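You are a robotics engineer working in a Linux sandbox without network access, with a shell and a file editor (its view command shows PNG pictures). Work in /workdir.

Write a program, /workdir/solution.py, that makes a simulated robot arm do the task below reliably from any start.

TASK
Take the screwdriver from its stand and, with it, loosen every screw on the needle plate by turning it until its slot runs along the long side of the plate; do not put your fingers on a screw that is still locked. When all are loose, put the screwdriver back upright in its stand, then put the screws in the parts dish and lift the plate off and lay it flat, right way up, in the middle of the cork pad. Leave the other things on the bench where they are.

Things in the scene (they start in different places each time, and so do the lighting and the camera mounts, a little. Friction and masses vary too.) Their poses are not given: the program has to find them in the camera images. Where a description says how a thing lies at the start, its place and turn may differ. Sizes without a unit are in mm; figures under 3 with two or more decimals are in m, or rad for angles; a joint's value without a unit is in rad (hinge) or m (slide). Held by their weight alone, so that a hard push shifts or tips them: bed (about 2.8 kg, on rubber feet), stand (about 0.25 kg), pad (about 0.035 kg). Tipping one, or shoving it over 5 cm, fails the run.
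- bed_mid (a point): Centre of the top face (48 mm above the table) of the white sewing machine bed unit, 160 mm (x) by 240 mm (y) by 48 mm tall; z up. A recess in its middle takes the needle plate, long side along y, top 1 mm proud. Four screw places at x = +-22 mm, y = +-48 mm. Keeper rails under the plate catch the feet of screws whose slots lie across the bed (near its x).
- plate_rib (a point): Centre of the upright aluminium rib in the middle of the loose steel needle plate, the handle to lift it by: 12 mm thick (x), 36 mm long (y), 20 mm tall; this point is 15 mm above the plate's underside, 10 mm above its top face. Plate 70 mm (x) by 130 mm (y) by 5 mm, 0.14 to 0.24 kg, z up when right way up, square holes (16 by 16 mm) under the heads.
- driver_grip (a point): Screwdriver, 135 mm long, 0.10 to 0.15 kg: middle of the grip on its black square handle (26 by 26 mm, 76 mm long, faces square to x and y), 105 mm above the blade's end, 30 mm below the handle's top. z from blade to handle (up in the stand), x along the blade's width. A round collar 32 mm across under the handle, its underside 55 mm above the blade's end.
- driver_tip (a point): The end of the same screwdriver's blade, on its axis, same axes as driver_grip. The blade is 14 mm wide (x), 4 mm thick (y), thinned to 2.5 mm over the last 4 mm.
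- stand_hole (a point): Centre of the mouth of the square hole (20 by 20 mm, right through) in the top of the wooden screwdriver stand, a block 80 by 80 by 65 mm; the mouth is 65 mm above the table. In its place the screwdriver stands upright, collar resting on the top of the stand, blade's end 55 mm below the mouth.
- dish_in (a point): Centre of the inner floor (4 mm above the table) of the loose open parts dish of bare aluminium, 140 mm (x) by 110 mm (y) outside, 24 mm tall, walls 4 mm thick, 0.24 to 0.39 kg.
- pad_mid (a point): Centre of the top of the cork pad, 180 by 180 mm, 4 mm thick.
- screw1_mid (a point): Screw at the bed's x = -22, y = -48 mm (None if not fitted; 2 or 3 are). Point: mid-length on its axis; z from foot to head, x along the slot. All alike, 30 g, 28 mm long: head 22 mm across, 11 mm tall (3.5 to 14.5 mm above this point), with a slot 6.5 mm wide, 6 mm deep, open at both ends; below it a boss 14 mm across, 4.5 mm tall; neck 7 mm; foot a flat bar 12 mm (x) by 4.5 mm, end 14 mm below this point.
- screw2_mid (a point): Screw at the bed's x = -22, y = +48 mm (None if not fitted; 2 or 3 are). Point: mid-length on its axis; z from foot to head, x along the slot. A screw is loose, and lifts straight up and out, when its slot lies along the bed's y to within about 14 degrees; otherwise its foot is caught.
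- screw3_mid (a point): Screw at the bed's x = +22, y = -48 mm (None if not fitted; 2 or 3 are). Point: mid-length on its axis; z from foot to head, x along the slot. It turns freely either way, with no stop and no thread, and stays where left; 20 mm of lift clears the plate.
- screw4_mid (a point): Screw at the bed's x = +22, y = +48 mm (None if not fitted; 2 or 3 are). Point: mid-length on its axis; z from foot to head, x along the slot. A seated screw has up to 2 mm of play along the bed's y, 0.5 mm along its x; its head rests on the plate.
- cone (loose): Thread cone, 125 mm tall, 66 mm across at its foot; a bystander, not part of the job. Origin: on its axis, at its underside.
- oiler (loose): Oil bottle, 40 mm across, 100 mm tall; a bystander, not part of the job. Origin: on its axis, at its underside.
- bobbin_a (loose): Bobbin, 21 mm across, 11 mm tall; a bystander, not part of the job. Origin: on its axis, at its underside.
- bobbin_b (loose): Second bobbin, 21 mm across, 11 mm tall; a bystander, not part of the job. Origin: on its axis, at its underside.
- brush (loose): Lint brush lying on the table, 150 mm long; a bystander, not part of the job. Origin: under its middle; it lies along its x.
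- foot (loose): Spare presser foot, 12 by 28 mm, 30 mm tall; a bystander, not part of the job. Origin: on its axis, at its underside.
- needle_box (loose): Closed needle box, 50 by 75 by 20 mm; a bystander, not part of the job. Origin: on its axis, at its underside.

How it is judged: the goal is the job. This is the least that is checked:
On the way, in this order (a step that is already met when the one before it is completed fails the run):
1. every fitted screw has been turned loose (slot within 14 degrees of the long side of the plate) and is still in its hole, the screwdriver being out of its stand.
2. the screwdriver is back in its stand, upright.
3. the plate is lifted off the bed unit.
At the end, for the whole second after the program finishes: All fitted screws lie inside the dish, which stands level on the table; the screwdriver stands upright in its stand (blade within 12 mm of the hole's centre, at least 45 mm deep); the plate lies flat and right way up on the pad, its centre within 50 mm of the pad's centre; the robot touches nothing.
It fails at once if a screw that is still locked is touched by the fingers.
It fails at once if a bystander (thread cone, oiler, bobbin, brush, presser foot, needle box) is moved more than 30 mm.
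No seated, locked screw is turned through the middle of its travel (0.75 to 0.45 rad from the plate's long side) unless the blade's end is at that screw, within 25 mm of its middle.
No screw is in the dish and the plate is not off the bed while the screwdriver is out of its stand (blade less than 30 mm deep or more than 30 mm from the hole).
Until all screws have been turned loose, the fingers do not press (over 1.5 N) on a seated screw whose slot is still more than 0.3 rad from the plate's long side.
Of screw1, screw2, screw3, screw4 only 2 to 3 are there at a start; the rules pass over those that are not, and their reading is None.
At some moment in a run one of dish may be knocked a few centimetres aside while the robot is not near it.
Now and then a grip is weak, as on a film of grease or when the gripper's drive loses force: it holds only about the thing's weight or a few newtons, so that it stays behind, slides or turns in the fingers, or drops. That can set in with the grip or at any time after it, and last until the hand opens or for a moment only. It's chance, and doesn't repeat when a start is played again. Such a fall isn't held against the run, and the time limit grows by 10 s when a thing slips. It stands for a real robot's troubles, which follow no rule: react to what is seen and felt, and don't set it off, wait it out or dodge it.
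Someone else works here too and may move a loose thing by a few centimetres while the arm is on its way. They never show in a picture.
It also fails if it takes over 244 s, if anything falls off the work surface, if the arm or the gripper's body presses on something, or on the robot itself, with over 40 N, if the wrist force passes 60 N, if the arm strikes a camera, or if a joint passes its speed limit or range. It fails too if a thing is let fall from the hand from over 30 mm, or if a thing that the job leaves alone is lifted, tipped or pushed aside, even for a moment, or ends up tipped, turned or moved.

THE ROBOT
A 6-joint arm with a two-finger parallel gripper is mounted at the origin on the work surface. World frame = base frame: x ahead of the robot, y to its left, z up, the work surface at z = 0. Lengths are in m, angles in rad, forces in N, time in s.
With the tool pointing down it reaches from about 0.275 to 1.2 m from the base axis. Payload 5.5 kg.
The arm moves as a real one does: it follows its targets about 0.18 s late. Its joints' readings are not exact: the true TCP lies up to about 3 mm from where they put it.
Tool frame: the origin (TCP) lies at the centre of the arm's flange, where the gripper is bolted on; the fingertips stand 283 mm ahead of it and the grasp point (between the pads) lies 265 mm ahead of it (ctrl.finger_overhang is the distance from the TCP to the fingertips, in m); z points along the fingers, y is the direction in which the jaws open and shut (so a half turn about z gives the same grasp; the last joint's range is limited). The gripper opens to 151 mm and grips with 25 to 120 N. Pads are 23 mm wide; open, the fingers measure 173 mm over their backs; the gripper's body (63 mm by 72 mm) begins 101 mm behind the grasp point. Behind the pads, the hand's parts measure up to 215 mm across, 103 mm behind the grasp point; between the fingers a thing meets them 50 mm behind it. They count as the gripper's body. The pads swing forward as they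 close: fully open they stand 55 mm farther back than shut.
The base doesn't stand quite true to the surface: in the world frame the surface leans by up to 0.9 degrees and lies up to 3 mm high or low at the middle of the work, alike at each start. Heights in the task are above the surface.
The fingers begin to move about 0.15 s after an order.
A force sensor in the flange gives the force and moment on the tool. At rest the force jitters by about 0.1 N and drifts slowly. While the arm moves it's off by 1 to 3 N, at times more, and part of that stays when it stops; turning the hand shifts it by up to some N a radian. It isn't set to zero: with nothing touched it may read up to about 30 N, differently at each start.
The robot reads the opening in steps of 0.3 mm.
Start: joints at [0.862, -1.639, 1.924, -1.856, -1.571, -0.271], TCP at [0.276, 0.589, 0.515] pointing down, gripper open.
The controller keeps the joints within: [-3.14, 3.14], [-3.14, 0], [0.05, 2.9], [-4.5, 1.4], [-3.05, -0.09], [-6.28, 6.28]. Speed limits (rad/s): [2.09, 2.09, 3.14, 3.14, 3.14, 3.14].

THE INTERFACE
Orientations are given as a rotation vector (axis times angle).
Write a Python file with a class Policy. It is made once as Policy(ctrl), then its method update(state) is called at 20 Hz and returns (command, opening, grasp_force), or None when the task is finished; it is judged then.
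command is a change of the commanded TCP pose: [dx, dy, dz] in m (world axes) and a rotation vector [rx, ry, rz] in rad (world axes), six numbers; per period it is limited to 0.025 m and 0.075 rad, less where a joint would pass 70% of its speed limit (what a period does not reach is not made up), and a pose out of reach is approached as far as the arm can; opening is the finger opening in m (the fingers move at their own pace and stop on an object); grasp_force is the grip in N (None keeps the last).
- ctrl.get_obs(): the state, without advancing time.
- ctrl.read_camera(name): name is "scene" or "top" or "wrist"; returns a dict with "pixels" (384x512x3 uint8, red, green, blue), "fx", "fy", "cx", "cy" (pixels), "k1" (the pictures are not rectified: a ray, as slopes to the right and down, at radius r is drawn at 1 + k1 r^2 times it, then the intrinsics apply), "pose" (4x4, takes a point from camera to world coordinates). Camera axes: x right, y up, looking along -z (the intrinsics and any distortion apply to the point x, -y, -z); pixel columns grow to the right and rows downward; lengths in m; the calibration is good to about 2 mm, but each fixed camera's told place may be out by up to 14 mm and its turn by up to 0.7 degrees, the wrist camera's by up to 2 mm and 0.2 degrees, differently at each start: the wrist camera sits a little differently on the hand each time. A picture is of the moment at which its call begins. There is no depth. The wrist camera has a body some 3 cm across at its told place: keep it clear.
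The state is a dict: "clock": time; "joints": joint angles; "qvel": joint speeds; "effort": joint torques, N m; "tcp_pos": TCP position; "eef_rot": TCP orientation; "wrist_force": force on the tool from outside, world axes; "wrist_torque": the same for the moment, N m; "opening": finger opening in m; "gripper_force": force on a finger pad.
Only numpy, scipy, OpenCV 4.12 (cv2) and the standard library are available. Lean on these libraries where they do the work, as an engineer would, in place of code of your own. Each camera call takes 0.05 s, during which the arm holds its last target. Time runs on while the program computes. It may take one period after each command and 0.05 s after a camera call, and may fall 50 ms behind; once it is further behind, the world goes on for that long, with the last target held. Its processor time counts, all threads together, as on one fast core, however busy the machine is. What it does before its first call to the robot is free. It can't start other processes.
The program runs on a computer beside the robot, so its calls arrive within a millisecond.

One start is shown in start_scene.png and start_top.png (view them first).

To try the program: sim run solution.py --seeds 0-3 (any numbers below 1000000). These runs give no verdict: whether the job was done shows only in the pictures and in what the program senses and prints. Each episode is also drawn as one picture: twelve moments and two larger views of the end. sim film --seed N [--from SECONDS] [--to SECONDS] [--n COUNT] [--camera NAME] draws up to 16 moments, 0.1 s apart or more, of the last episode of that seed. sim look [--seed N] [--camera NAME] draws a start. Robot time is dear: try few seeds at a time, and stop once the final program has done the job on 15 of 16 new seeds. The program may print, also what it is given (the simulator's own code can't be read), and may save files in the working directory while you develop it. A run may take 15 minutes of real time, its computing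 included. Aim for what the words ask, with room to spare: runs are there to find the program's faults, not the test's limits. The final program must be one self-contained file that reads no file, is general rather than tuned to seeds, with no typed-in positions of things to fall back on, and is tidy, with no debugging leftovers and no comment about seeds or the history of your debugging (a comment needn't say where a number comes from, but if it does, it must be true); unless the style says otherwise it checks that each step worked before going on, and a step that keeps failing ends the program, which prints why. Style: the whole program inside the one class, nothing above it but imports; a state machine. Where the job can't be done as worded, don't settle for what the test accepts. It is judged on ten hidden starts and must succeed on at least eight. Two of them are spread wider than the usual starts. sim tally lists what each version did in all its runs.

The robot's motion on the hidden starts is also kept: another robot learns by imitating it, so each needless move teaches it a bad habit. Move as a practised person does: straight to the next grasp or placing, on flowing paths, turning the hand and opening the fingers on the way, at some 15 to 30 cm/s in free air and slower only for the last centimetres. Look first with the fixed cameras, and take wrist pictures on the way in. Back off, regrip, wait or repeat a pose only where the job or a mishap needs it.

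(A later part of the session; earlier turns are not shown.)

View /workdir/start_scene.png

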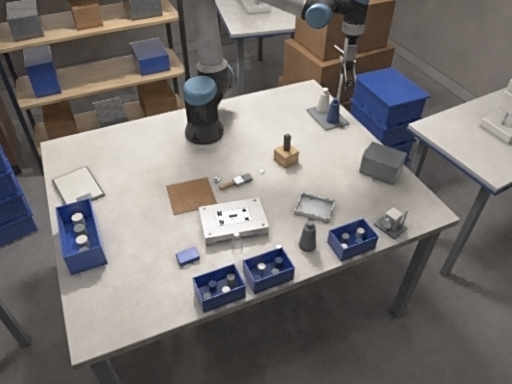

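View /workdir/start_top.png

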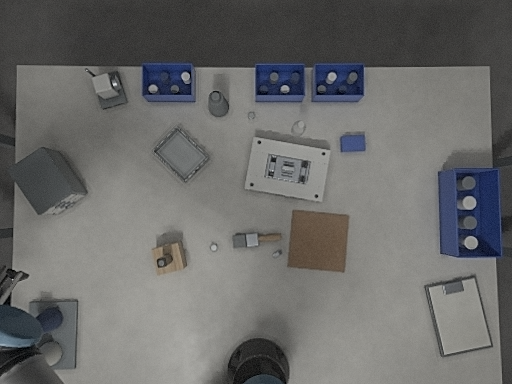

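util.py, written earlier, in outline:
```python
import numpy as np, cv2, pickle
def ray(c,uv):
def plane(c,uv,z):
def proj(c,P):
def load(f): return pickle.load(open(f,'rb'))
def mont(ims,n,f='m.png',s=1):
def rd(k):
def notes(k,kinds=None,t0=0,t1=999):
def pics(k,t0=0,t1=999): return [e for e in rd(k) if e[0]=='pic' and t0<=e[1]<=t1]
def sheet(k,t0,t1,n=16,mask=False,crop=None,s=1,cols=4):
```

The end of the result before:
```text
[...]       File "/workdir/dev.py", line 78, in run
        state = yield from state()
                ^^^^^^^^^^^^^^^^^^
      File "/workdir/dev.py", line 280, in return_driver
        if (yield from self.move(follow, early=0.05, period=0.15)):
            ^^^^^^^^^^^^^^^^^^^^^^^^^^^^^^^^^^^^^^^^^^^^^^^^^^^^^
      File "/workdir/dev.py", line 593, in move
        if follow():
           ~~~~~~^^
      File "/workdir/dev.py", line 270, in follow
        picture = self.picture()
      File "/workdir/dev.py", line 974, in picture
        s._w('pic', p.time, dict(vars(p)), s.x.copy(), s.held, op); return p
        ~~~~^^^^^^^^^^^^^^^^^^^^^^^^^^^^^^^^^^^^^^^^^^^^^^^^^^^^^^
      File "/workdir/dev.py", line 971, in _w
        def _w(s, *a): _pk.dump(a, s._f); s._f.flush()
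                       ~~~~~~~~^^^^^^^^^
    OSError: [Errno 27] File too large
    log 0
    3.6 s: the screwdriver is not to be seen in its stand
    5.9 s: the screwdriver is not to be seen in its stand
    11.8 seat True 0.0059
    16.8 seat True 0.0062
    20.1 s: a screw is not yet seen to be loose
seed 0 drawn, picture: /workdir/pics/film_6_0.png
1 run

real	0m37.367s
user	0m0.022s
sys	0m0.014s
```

```bash
cd /workdir; wc -l solution.py; ls -la d/r0.pkl; df -h . | tail -1; python3 -c "
from util import *
notes(0,None,0,10.5);sheet(0,0,23,20,True,cols=5,s=.8)"
```

View /workdir/m.png

```text
961 solution.py
-rw-r--r-- 1 agent agent 67108864 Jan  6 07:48 d/r0.pkl
/dev/vda        252G  2.6G   79G   4% /
0.05 state survey
0.72 state take_driver
2.22 match stand 0.64 [-0.021  0.039  0.12 ]
2.47 match stand 0.73 [-0.009  0.03   0.12 ]
2.72 match stand 0.89 [-0.009  0.021  0.12 ]
2.97 match stand 0.82 [-0.009  0.012  0.12 ]
2.97 refine stand 20 12 12 0.14 2.3
3.67 match stand 0.78 [ 0.    -0.006  0.   ]
3.67 refine stand 22 20 20 0.11 2.8
3.67 match handle 0.39 [0.0007 0.0007 0.4728]
3.67 refine handle 24 24 12 0.84 11.9
3.87 refine stand 24 22 22 0.12 3.7
3.87 match handle 0.37 [0.0007 0.0014 0.5896]
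3.87 refine handle 24 24 16 0.72 12.1
4.07 refine stand 22 21 19 0.09 2.0
4.07 refine handle 24 24 12 0.8 11.4
4.07 match handle 0.39 [-0.      0.0004 -0.0676]
4.07 refine handle 24 24 13 0.78 11.7
4.27 refine stand 22 21 19 0.18 5.2
4.27 refine handle 24 24 12 0.79 11.6
4.27 match handle 0.44 [ 0.      0.0004 -0.0671]
4.27 refine handle 24 24 12 0.86 11.7
4.52 refine stand 22 16 15 0.16 3.0
4.52 refine handle 24 24 9 0.94 11.2
4.52 match handle 0.48 [0.0007 0.0003 0.0472]
4.52 refine handle 24 24 10 0.83 11.5
4.77 refine stand 22 15 15 0.14 2.1
4.77 refine handle 24 24 12 1.0 9.0
4.77 match handle 0.5 [0.0007 0.0003 0.0472]
4.77 refine handle 24 24 7 1.13 10.3
5.02 refine stand 22 15 15 0.14 2.2
5.02 refine handle 24 24 12 1.04 7.7
5.02 match handle 0.45 [ 0.0008 -0.0002 -0.0674]
5.02 refine handle 24 24 9 0.94 10.0
5.27 refine stand 20 12 11 0.09 1.2
5.27 refine handle 24 24 8 0.95 9.0
5.27 match handle 0.43 [ 0.0009 -0.0009  0.0466]
5.27 refine handle 24 24 10 0.82 10.0
5.97 refine stand 24 23 21 0.15 3.9
5.97 match handle 0.39 [ 0.0007 -0.0007  0.5897]
5.97 refine handle 24 23 15 0.69 9.1
6.17 refine stand 24 22 20 0.13 3.6
6.17 refine handle 24 24 14 0.62 10.3
6.37 refine stand 24 22 21 0.16 4.2
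6.37 refine handle 24 24 14 0.76 10.0
6.57 refine stand 23 19 16 0.11 3.1
6.57 refine handle 24 24 15 0.69 9.3
6.77 refine stand 23 17 16 0.07 1.5
6.77 refine handle 24 24 15 0.62 9.1
7.02 refine stand 21 14 14 0.08 1.8
7.02 refine handle 24 24 15 0.72 8.9
8.82 rows [0. 0.]
8.82 state bring_driver
8.97 rows [-1.  0.]
9.12 rows [-4.  0.]
9.32 rows [0. 0.]
9.32 glint 0.86
9.47 rows [0. 0.]
9.47 glint 0.79
9.62 rows [0. 0.]
9.62 glint 0.27
9.82 rows [0. 0.]
9.82 glint 0.44
9.97 rows [0. 0.]
9.97 glint 0.41
10.12 rows [0. 0.]
10.12 glint 0.52
10.12 match bed 0.49 [-0.003  0.     0.   ]
10.12 refine bed 18 18 18 0.08 2.4
10.12 place [0.022 0.048] 0.137 0.25 1.2 0.91
10.32 rows [0. 0.]
10.32 glint 0.54
10.32 refine bed 24 24 24 0.1 2.2
10.32 place [0.022 0.048] 0.139 0.17 1.28 0.84
10.47 rows [0. 0.]
10.47 glint 0.15
10.47 refine bed 24 24 24 0.06 2.4
10.47 place [ 0.022 -0.048] 3.052 0.14 1.03 0.73
10.47 place [0.022 0.048] 0.14 0.1 1.44 0.88
```

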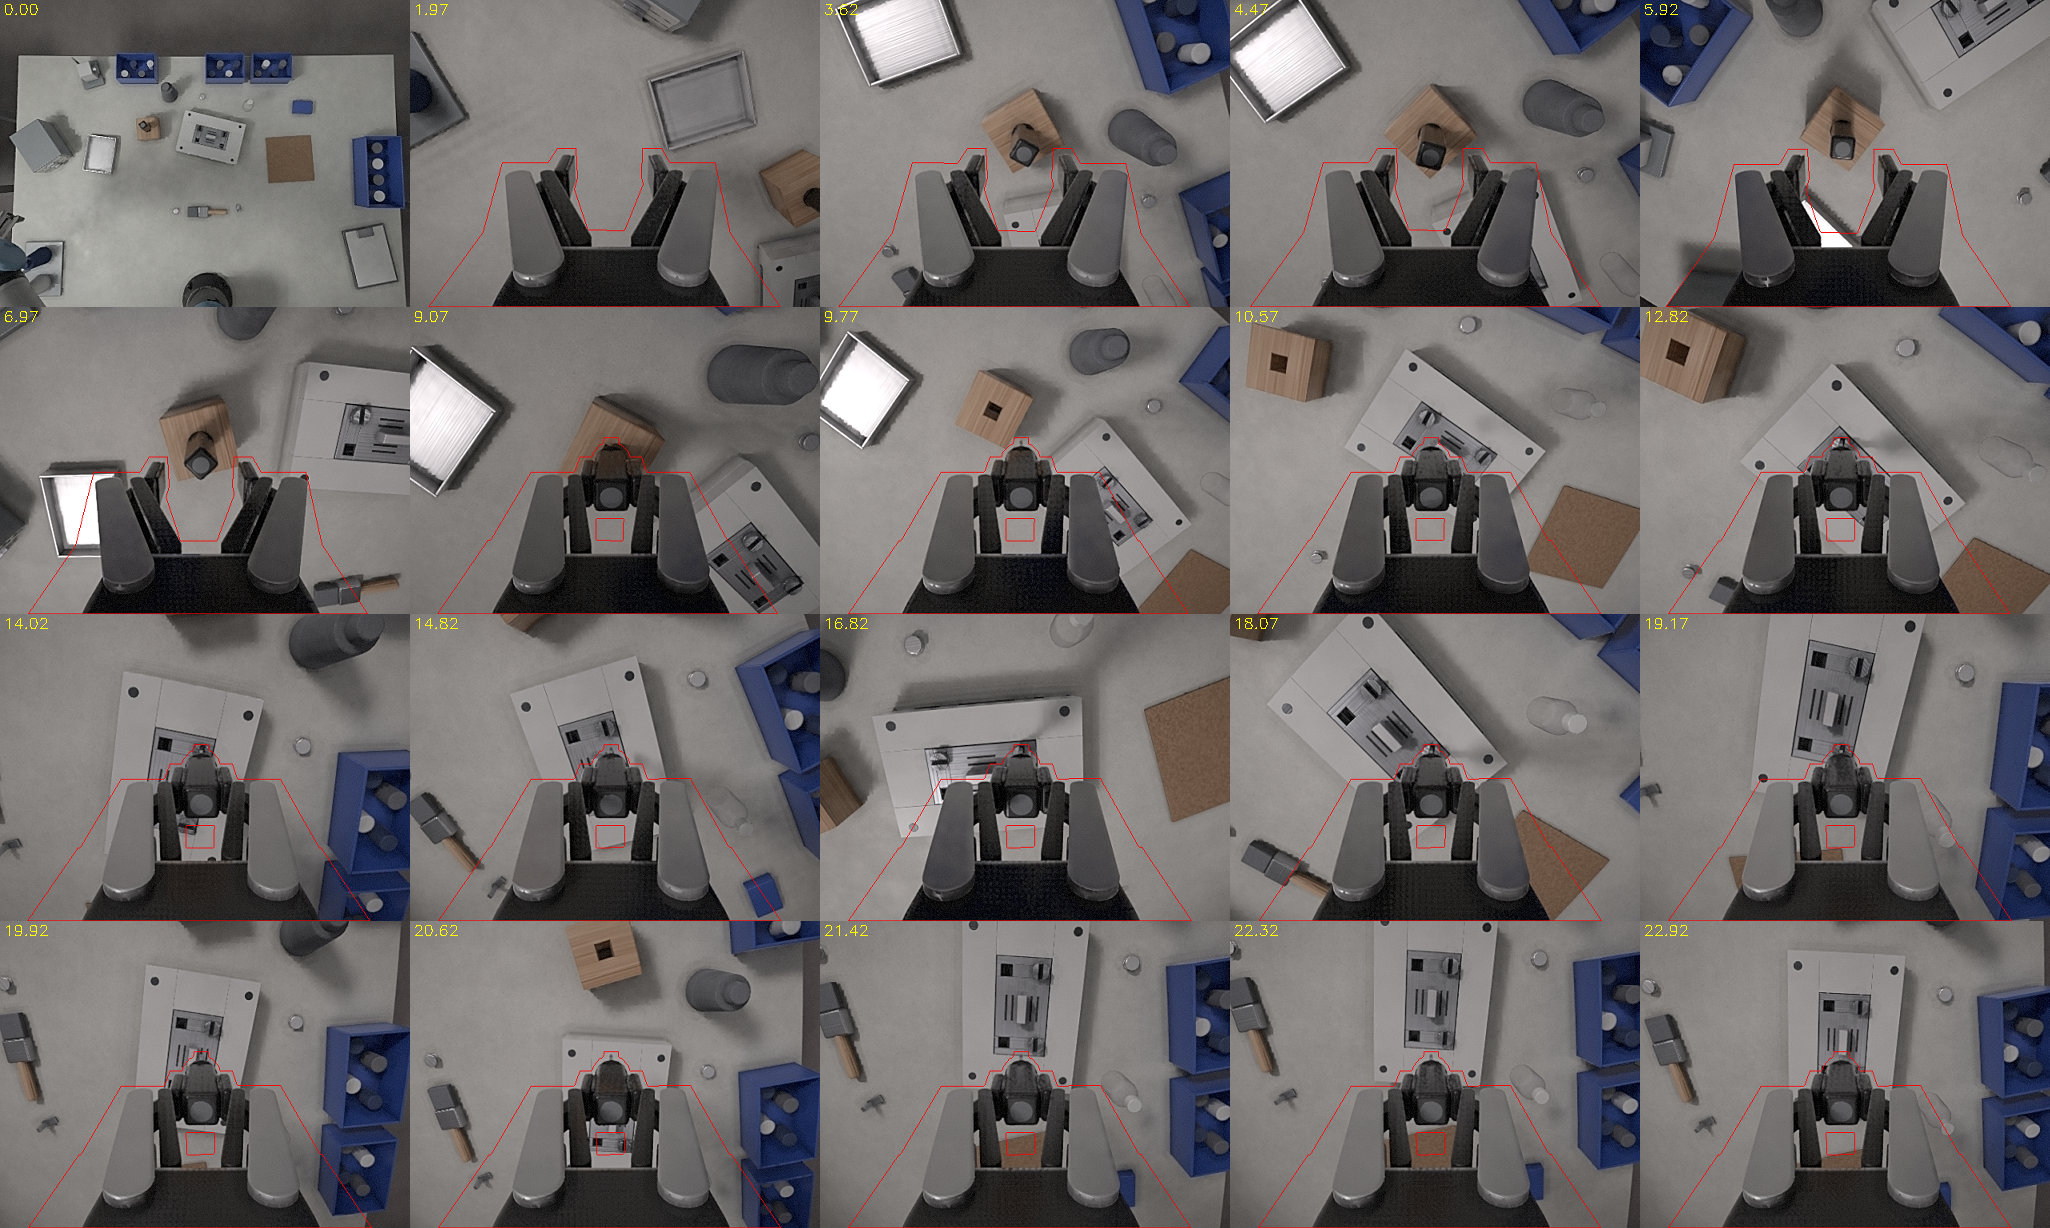

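```bash
cd /workdir; cat >> util.py <<'E'
def policy():
    import importlib, solution, types
    importlib.reload(solution)
    return solution.Policy(types.SimpleNamespace(finger_overhang=.2832))
def aspic(e):
    import types
    return types.SimpleNamespace(**e[2])
E
python3 -c "
from util import *
sig(0,7,9.4,2);sig(0,10.6,17.3,2);notes(0,['place'],10,23)
L=rd(0);x=[e for e in L if e[0]=='obs'][-1][7];print(x)
p=policy();p.x=x;p.table_mid=x[9:11];ims=[]
for e in pics(0,2.9,7.1)[::2][:8]:
  q=aspic(e);g=np.mgrid[-.025:.025:400j,-.025:.025:400j]
  im=p.sample(q,p.world('handle',np.dstack([g[0],g[1],g[0]*0+.143])))[0];im=(255*(im/255)**.6).clip(0,255).astype(np.uint8)
  cv2.rectangle(im,(96,96),(304,304),(255,0,0));ims.append(im)
mont(ims,4)
"
```

View /workdir/m.png

```text
7.07 take_driver aim [650.7 225.5 166.9  29.2] err [ -0.3   0.5   0.5 -31.2] F [ 13.9   4.1 -19.4] op 60.0 gf 0.0 cpu 0
7.17 take_driver aim [650.7 225.6 165.6  32.3] err [ -0.3   0.2   1.6 -28. ] F [ 14.2   6.1 -18.5] op 60.0 gf 0.0 cpu 0
7.27 take_driver aim [650.8 226.2 158.5  32.9] err [ -0.3  -0.4   8.4 -21.2] F [ 12.9   7.1 -19.5] op 60.0 gf 0.0 cpu 0
7.37 take_driver aim [650.8 226.3 150.1  32.9] err [ -0.   -0.3  14.3 -13.2] F [ 13.    8.  -18.4] op 60.0 gf 0.0 cpu 0
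7.47 take_driver aim [650.8 226.3 141.7  32.9] err [ 0.2 -0.2 15.3 -6.1] F [ 11.7   9.3 -19.6] op 60.0 gf 0.0 cpu 0
7.57 take_driver aim [650.8 226.3 133.3  32.9] err [ 0.1 -0.1 14.8 -2.4] F [ 11.8   9.5 -20.2] op 60.0 gf 0.0 cpu 0
7.67 take_driver aim [650.8 226.3 125.   32.9] err [ 0.1 -0.  14.5 -0.9] F [ 11.    9.7 -20.5] op 60.0 gf 0.0 cpu 0
7.77 take_driver aim [650.8 226.3 116.6  32.9] err [ 0.1  0.  14.4 -0.3] F [ 11.2   9.8 -19.7] op 60.0 gf 0.0 cpu 0
7.87 take_driver aim [650.8 226.3 108.2  32.9] err [ 0.1  0.  14.3 -0.1] F [ 11.6   9.5 -19.2] op 60.0 gf 0.0 cpu 0
7.97 take_driver aim [650.8 226.3 101.1  32.9] err [ 0.1  0.  13.1 -0. ] F [ 11.    9.4 -19.7] op 60.0 gf 0.0 cpu 0
8.07 take_driver aim [650.8 226.3  99.8  32.9] err [-0.1 -0.   6.9 -0. ] F [ 11.   10.  -20.3] op 60.0 gf 0.0 cpu 0
8.17 take_driver aim [650.8 226.3  99.8  32.9] err [-0.2 -0.   2.6 -0. ] F [ 10.8   9.5 -20.1] op 60.0 gf 0.0 cpu 0
8.27 take_driver aim [650.8 226.3  99.8  32.9] err [-0.1 -0.   0.9 -0. ] F [ 11.    9.6 -19.8] op 60.0 gf 0.0 cpu 0
8.37 take_driver aim [650.8 226.3  99.8  32.9] err [-0.  -0.   0.3 -0. ] F [ 11.    9.1 -19.7] op 60.0 gf 0.0 cpu 0
8.47 take_driver aim [650.8 226.3  99.8  32.9] err [-0.   0.   0.1 -0. ] F [ 10.8   9.3 -19.5] op 53.5 gf 0.0 cpu 1
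8.57 take_driver aim [650.8 226.3  99.8  32.9] err [-0.  0.  0. -0.] F [ 11.1   9.4 -19.5] op 37.6 gf 0.0 cpu 0
8.67 take_driver aim [650.8 226.3  99.8  32.9] err [0.3 0.1 0.4 0. ] F [ 13.4   9.4 -17.4] op 24.4 gf 59.9 cpu 0
8.87 bring_driver aim [650.8 226.3 104.3  32.9] err [ 0.4  0.  -4.1 -0. ] F [ 11.8   9.6 -18.1] op 24.4 gf 60.5 cpu 0
9.02 bring_driver aim [650.8 226.3 126.2  32.9] err [ -0.2  -0.  -21.5  -0. ] F [ 11.1   9.3 -22.3] op 24.4 gf 59.9 cpu 0
9.17 bring_driver aim [650.8 226.3 159.8  32.9] err [ -0.  -0. -37.  -0.] F [ 12.    9.4 -22.1] op 24.4 gf 59.9 cpu 0
9.27 bring_driver aim [650.3 222.2 194.6  32.9] err [  0.7   3.8 -41.   -0. ] F [ 11.9   9.6 -22.2] op 24.4 gf 59.9 cpu 5
10.67 seat_blade aim [649.4  26.5 193.7  -4.4] err [-14.2 -13.    7.5  20.3] F [ 13.7   6.  -20.4] op 24.4 gf 59.9 cpu 0
10.77 seat_blade aim [650.3  27.8 181.4  -5.5] err [-11.2 -11.7  16.6  15.7] F [ 12.2   5.1 -19.9] op 24.4 gf 59.9 cpu 0
10.87 seat_blade aim [650.3  28.  159.6  -5.5] err [-5.7 -7.1 30.8  8.7] F [ 13.4   4.2 -18.6] op 24.4 gf 59.9 cpu 0
10.97 seat_blade aim [650.3  28.  153.   -5.5] err [-2.3 -3.1 20.8  3.7] F [ 15.3   4.8 -22.3] op 24.4 gf 59.9 cpu 0
11.07 seat_blade aim [650.3  28.1 151.4  -5.5] err [-1.2 -1.2  9.7  1.4] F [ 14.8   4.  -22.9] op 24.4 gf 59.9 cpu 0
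11.17 seat_blade aim [650.3  28.1 149.9  -5.5] err [-0.6 -0.4  5.1  0.5] F [ 13.6   3.8 -21.9] op 24.4 gf 59.9 cpu 0
11.27 seat_blade aim [650.3  28.1 148.3  -5.5] err [-0.3 -0.1  3.4  0.2] F [ 13.9   3.5 -21.1] op 24.4 gf 59.9 cpu 1
11.37 seat_blade aim [650.3  28.1 146.7  -5.5] err [-0.2 -0.   2.9  0.1] F [ 13.8   3.3 -21.1] op 24.4 gf 59.9 cpu 0
11.47 seat_blade aim [650.3  28.1 145.2  -5.5] err [-0.1  0.   2.7  0. ] F [ 14.1   3.4 -21.6] op 24.4 gf 59.9 cpu 1
11.57 seat_blade aim [650.3  28.1 143.6  -5.5] err [-0.1  0.   2.6  0. ] F [ 14.3   3.8 -21.1] op 24.4 gf 59.9 cpu 0
11.67 seat_blade aim [650.3  28.1 142.1  -5.5] err [-0.1  0.   2.6  0. ] F [ 14.2   3.2 -20.7] op 24.4 gf 59.9 cpu 0
11.77 seat_blade aim [650.3  28.1 143.1  -5.5] err [-0.1  0.   0.   0. ] F [ 14.    3.4 -17. ] op 24.4 gf 60.4 cpu 0
11.92 turn_screw aim [650.3  28.1 143.7  -5.3] err [ 0.3 -0.  -0.7 -0.2] F [ 13.5   3.9 -14.9] op 24.4 gf 60.9 cpu 0
12.02 turn_screw aim [650.3  28.1 143.9  -3.7] err [ 0.1 -0.  -0.6 -1.6] F [ 14.7   3.2 -21.2] op 24.4 gf 60.0 cpu 0
12.12 turn_screw aim [650.3  28.1 143.9  -0.6] err [-0.1  0.  -0.4 -3.7] F [ 14.9   3.6 -21. ] op 24.4 gf 60.0 cpu 0
12.27 turn_screw aim [650.2  28.1 143.9   6.6] err [-0.1  0.  -0.2 -7.5] F [ 13.7   4.4 -21.3] op 24.4 gf 60.0 cpu 0
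12.37 turn_screw aim [650.2  28.1 143.9  12.9] err [ -0.1   0.   -0.1 -10. ] F [ 14.1   5.3 -21.3] op 24.4 gf 60.0 cpu 0
12.47 turn_screw aim [650.2  28.1 143.9  20.2] err [ -0.1  -0.   -0.1 -11.5] F [ 13.4   6.8 -20.8] op 24.4 gf 60.0 cpu 0
12.62 turn_screw aim [650.2  28.2 143.9  32.3] err [ -0.1  -0.   -0.1 -14. ] F [ 12.6   7.7 -20.6] op 24.4 gf 60.0 cpu 0
12.72 turn_screw aim [650.2  28.2 143.9  40.9] err [ -0.1  -0.   -0.1 -16.5] F [ 12.    8.1 -21.5] op 24.4 gf 60.0 cpu 0
12.82 turn_screw aim [650.2  28.2 143.9  53.6] err [ -0.1  -0.   -0.1 -18.1] F [ 11.1   9.  -21.4] op 24.4 gf 60.0 cpu 12
12.97 turn_screw aim [650.1  28.2 143.9  61.6] err [ -0.1  -0.   -0.1 -19.7] F [ 10.4  10.1 -20.2] op 24.4 gf 59.9 cpu 0
13.07 turn_screw aim [650.1  28.3 143.9  69. ] err [ -0.1  -0.   -0.1 -20.1] F [  9.6  11.7 -20.9] op 24.4 gf 59.9 cpu 0
13.17 turn_screw aim [650.1  28.3 143.9  78.1] err [ -0.1  -0.   -0.1 -17.5] F [  7.   11.7 -20.5] op 24.4 gf 59.9 cpu 12
13.32 turn_screw aim [650.1  28.3 143.9  82.8] err [ -0.1  -0.   -0.1 -15.5] F [  5.7  11.6 -20.9] op 24.4 gf 59.9 cpu 0
13.42 turn_screw aim [650.1  28.3 143.9  86. ] err [ -0.1   0.   -0.1 -11.7] F [  4.6  13.  -20.9] op 24.4 gf 59.9 cpu 0
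13.52 turn_screw aim [650.1  28.3 143.9  87.9] err [-0.1  0.  -0.1 -4.9] F [  2.8  13.2 -20.8] op 24.4 gf 59.9 cpu 11
13.67 turn_screw aim [650.1  28.3 143.9  87.9] err [-0.1  0.  -0.1 -2.1] F [  2.6  11.9 -21.2] op 24.4 gf 59.9 cpu 0
13.77 turn_screw aim [650.1  28.3 143.9  87.9] err [-0.1  0.  -0.1 -0.8] F [  2.3  12.  -20.9] op 24.4 gf 59.9 cpu 0
13.92 turn_screw aim [650.1  28.3 147.8  87.9] err [-0.1  0.  -4.  -0.2] F [  1.9  12.  -21.5] op 24.4 gf 59.9 cpu 0
14.02 turn_screw aim [650.   28.  162.9  87.6] err [ -0.2   0.4 -14.3   0.3] F [  1.8  12.1 -21.9] op 24.4 gf 59.9 cpu 14
14.17 turn_screw aim [649.6  26.2 171.5  85.6] err [  0.2   1.9 -16.3   2.1] F [  1.8  12.7 -21.6] op 24.4 gf 59.9 cpu 0
14.32 turn_screw aim [648.3  20.8 173.7  79.4] err [ 1.4  5.4 -6.2  6.1] F [  2.2  12.6 -20. ] op 24.4 gf 59.9 cpu 0
14.42 turn_screw aim [646.3  12.4 173.7  70. ] err [ 2.2  8.8 -1.5  9.9] F [  3.5  12.6 -20.9] op 24.4 gf 59.9 cpu 14
14.57 turn_screw aim [644.7   5.5 173.7  62.3] err [ 2.8 11.8 -0.6 13.2] F [  4.4  12.2 -20.8] op 24.4 gf 59.9 cpu 0
14.72 turn_screw aim [641.8  -6.2 173.7  49. ] err [ 3.7 15.6 -0.2 17.6] F [  5.7  11.7 -21. ] op 24.4 gf 59.9 cpu 0
14.82 turn_screw aim [638.8 -18.9 173.7  34.6] err [ 4.7 20.  -0.1 22.5] F [  6.5  12.7 -20.6] op 24.4 gf 59.9 cpu 15
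14.97 turn_screw aim [636.8 -27.5 173.7  25. ] err [ 5.5 23.2 -0.1 26.1] F [  8.   11.8 -20.5] op 24.4 gf 59.9 cpu 0
15.12 turn_screw aim [633.9 -39.6 173.7  11.3] err [ 6.3 26.6 -0.1 30. ] F [  9.9  10.9 -20.9] op 24.4 gf 59.9 cpu 1
15.22 turn_screw aim [631.3 -50.2 173.7  -0.6] err [ 6.8 28.7 -0.1 32.4] F [ 11.3  10.3 -21.6] op 24.4 gf 59.9 cpu 17
15.37 turn_screw aim [629.9 -56.  173.7  -7.2] err [ 6.9 29.2 -0.1 32.9] F [ 12.4   8.5 -21.6] op 24.4 gf 59.9 cpu 1
15.52 turn_screw aim [628.4 -62.4 173.4 -14.4] err [ 6.4 26.9  0.3 30.3] F [ 12.3   6.8 -21.1] op 24.4 gf 59.9 cpu 0
15.62 turn_screw aim [627.7 -65.5 164.3 -17.9] err [ 5.1 21.5  9.  24.2] F [ 15.4   6.4 -20.3] op 24.4 gf 59.9 cpu 17
15.77 seat_blade aim [627.6 -65.9 156.7 -18.2] err [ 4.  16.5 15.3 18.5] F [ 14.6   4.8 -20.4] op 24.4 gf 59.9 cpu 0
15.87 seat_blade aim [627.6 -66.  153.3 -18.2] err [ 2.7 10.6 14.2 11.8] F [ 15.2   4.4 -20.7] op 24.4 gf 59.9 cpu 0
15.97 seat_blade aim [627.6 -66.  151.9 -18.2] err [1.2 4.8 8.  5.5] F [ 14.6   2.2 -22.2] op 24.4 gf 59.9 cpu 0
16.07 seat_blade aim [627.6 -66.  150.4 -18.2] err [0.3 1.9 4.6 2.2] F [ 14.9   1.  -21.4] op 24.4 gf 59.9 cpu 0
16.17 seat_blade aim [627.6 -66.  148.8 -18.2] err [0.  0.7 3.3 0.8] F [ 14.5   1.1 -21.2] op 24.4 gf 59.9 cpu 0
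16.27 seat_blade aim [627.6 -66.  147.2 -18.2] err [-0.1  0.3  2.8  0.3] F [ 14.6   0.8 -20.7] op 24.4 gf 59.9 cpu 0
16.37 seat_blade aim [627.6 -66.  145.7 -18.2] err [-0.1  0.1  2.6  0.1] F [ 14.2   0.8 -20.7] op 24.4 gf 59.9 cpu 0
16.47 seat_blade aim [627.6 -66.  144.1 -18.2] err [-0.1  0.1  2.6  0. ] F [ 14.3   1.2 -20.9] op 24.4 gf 59.9 cpu 0
16.57 seat_blade aim [627.6 -66.  142.6 -18.2] err [-0.1  0.1  2.6  0. ] F [ 14.8   1.5 -20.9] op 24.4 gf 59.9 cpu 0
16.67 seat_blade aim [627.6 -66.  141.2 -18.2] err [-0.1  0.   2.3  0. ] F [ 14.5   1.6 -20.9] op 24.4 gf 59.9 cpu 0
16.77 seat_blade aim [627.6 -66.  142.3 -18.2] err [ 0. -0.  0.  0.] F [ 13.6   1.6 -13.3] op 24.4 gf 60.8 cpu 0
16.92 turn_screw aim [627.6 -66.  142.9 -18. ] err [ 0.3 -0.1 -0.6 -0.2] F [ 13.1   1.9 -14.1] op 24.4 gf 61.0 cpu 0
17.02 turn_screw aim [627.5 -66.  143.1 -16.6] err [ 0.1 -0.  -0.5 -1.5] F [ 14.4   1.3 -19.8] op 24.4 gf 60.2 cpu 0
17.12 turn_screw aim [627.5 -65.9 143.1 -11.8] err [-0.1  0.  -0.3 -4.5] F [ 14.7   1.6 -20.5] op 24.4 gf 60.0 cpu 15
17.27 turn_screw aim [627.5 -65.9 143.1  -7. ] err [-0.1  0.  -0.2 -7.1] F [ 14.6   1.6 -21.1] op 24.4 gf 60.0 cpu 0
10.12 place [0.022 0.048] 0.137 0.25 1.2 0.91
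10.32 place [0.022 0.048] 0.139 0.17 1.28 0.84
10.47 place [ 0.022 -0.048] 3.052 0.14 1.03 0.73
10.47 place [0.022 0.048] 0.14 0.1 1.44 0.88
10.62 place [-0.022  0.048] 2.356 -2.25 0.0 0.21
10.62 place [ 0.022 -0.048] 3.061 0.18 1.03 0.76
10.62 place [0.022 0.048] 0.146 0.15 1.45 0.86
11.87 place [ 0.022 -0.048] 3.062 0.29 1.2 0.85
12.22 place [ 0.022 -0.048] 3.064 0.25 1.21 0.84
13.57 place [-0.022  0.048] 2.443 -2.5 0.0 0.21
13.87 place [-0.022  0.048] 2.356 -2.5 0.0 0.19
14.07 place [-0.022  0.048] 2.35 -2.39 0.63 0.18
14.27 place [-0.022  0.048] 2.246 -2.64 0.55 0.18
14.47 place [-0.022  0.048] 0.873 1.0 0.0 0.15
14.67 place [-0.022  0.048] 1.535 -2.84 0.57 0.18
14.87 place [-0.022  0.048] 2.356 -2.5 0.0 0.19
14.87 place [0.022 0.048] 1.571 0.32 1.33 0.62
15.07 place [-0.022  0.048] 2.269 -2.75 0.0 0.2
15.07 place [0.022 0.048] 1.569 0.35 1.48 0.65
15.27 place [-0.022  0.048] 2.35 -2.56 0.47 0.22
15.27 place [0.022 0.048] 1.565 0.35 1.45 0.64
15.47 place [-0.022  0.048] 0.96 -3.0 0.0 0.22
15.47 place [0.022 0.048] 1.577 0.38 1.44 0.72
15.67 place [-0.022  0.048] 2.406 -1.85 0.46 0.24
15.67 place [0.022 0.048] 1.583 0.39 1.35 0.73
16.87 place [0.022 0.048] 1.572 0.68 1.23 0.86
17.17 place [0.022 0.048] 1.548 0.64 1.17 0.87
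17.52 place [0.022 0.048] 1.566 0.66 1.3 0.88
17.82 place [-0.022  0.048] 2.443 -1.25 0.0 0.27
17.82 place [0.022 0.048] 1.57 0.46 1.36 0.79
18.12 place [-0.022  0.048] 2.356 -1.25 0.0 0.25
18.12 place [0.022 0.048] 1.577 0.52 1.5 0.76
18.42 place [-0.022  0.048] 0.785 -2.25 0.0 0.24
18.42 place [0.022 0.048] 1.578 0.49 1.48 0.72
18.77 place [-0.022 -0.048] 2.33 -2.75 0.53 0.2
18.77 place [-0.022  0.048] 2.182 -0.25 0.0 0.18
18.77 place [0.022 0.048] 1.568 0.68 1.4 0.7
19.07 place [-0.022 -0.048] 2.443 -2.25 0.0 0.19
19.07 place [-0.022  0.048] 2.182 0.25 0.0 0.2
19.07 place [0.022 0.048] 1.58 0.65 1.44 0.74
19.22 place [-0.022 -0.048] 2.443 -2.25 0.0 0.2
19.22 place [-0.022  0.048] 2.356 0.25 0.0 0.17
19.22 place [0.022 0.048] 1.578 0.61 1.43 0.75
19.37 place [-0.022 -0.048] 2.413 -1.91 0.5 0.21
19.37 place [-0.022  0.048] 2.356 0.5 0.0 0.2
19.37 place [0.022 0.048] 1.578 0.5 1.43 0.73
19.52 place [-0.022 -0.048] 2.269 -2.75 0.0 0.2
19.52 place [-0.022  0.048] 2.182 0.5 0.0 0.21
19.52 place [0.022 0.048] 1.572 0.44 1.39 0.71
19.67 place [-0.022 -0.048] 0.873 1.25 0.0 0.18
19.67 place [-0.022  0.048] 2.356 0.0 0.0 0.2
19.67 place [0.022 0.048] 1.574 0.42 1.38 0.68
19.82 place [-0.022  0.048] 2.262 -0.64 0.5 0.18
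19.82 place [0.022 0.048] 1.562 0.37 1.33 0.65
19.97 place [-0.022  0.048] 2.356 -1.25 0.0 0.2
19.97 place [0.022 0.048] 1.566 0.39 1.07 0.62
20.27 place [ 0.022 -0.048] 1.551 0.64 0.72 0.81
21.07 place [-0.022  0.048] 0.611 0.25 0.0 0.21
21.07 place [0.022 0.048] 1.55 0.42 1.11 0.62
21.27 place [-0.022  0.048] 0.873 -0.75 0.0 0.19
21.27 place [0.022 0.048] 1.583 0.4 1.34 0.65
21.47 place [-0.022 -0.048] 0.611 0.5 0.0 0.21
21.47 place [-0.022  0.048] 2.137 0.41 0.59 0.18
21.47 place [0.022 0.048] 1.57 0.46 1.47 0.71
21.67 place [-0.022 -0.048] 2.356 -1.0 0.0 0.19
21.67 place [-0.022  0.048] 0.873 -0.75 0.0 0.18
21.67 place [ 0.022 -0.048] 1.607 0.55 0.93 0.63
21.67 place [0.022 0.048] 1.578 0.46 1.47 0.71
21.87 place [-0.022 -0.048] 2.443 -1.25 0.0 0.19
21.87 place [-0.022  0.048] 2.094 1.0 0.0 0.17
21.87 place [ 0.022 -0.048] 1.61 0.59 0.96 0.62
21.87 place [0.022 0.048] 1.578 0.44 1.52 0.71
22.07 place [-0.022 -0.048] 2.356 -1.0 0.0 0.19
22.07 place [-0.022  0.048] 2.346 -0.13 0.52 0.19
22.07 place [ 0.022 -0.048] 1.594 0.53 0.93 0.61
22.07 place [0.022 0.048] 1.582 0.45 1.57 0.71
22.22 place [-0.022 -0.048] 2.356 -1.25 0.0 0.18
22.22 place [-0.022  0.048] 2.182 0.25 0.0 0.17
22.22 place [ 0.022 -0.048] 1.593 0.66 1.0 0.64
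22.22 place [0.022 0.048] 1.584 0.49 1.45 0.72
22.37 place [-0.022 -0.048] 2.401 -0.63 0.6 0.25
22.37 place [-0.022  0.048] 0.96 -0.5 0.0 0.15
22.37 place [ 0.022 -0.048] 1.563 0.67 1.0 0.63
22.37 place [0.022 0.048] 1.567 0.52 1.42 0.7
22.52 place [-0.022 -0.048] 2.443 -0.75 0.0 0.22
22.52 place [-0.022  0.048] 0.85 -0.9 0.63 0.16
22.52 place [ 0.022 -0.048] 1.597 0.66 1.05 0.63
22.52 place [0.022 0.048] 1.57 0.55 1.42 0.77
22.67 place [-0.022 -0.048] 2.379 -1.67 0.0 0.21
22.67 place [-0.022  0.048] 2.295 -0.12 0.61 0.17
22.67 place [ 0.022 -0.048] 1.576 0.66 1.04 0.64
22.67 place [0.022 0.048] 1.57 0.47 1.43 0.76
22.82 place [-0.022  0.048] 0.873 -0.5 0.0 0.19
22.82 place [0.022 0.048] 1.568 0.47 1.32 0.68
22.97 place [-0.022  0.048] 2.269 -0.5 0.0 0.17
22.97 place [0.022 0.048] 1.586 0.45 1.32 0.65
[-0.0012  0.0015  0.0002 -0.0011  0.0003 -0.0033  0.0008 -0.0022  0.0061  0.617  -0.0137 -0.2395  0.538  -0.324   0.      0.6499  0.2281  0.0934  0.568   0.417  -0.1011  0.6504  0.2268  0.5686]
```

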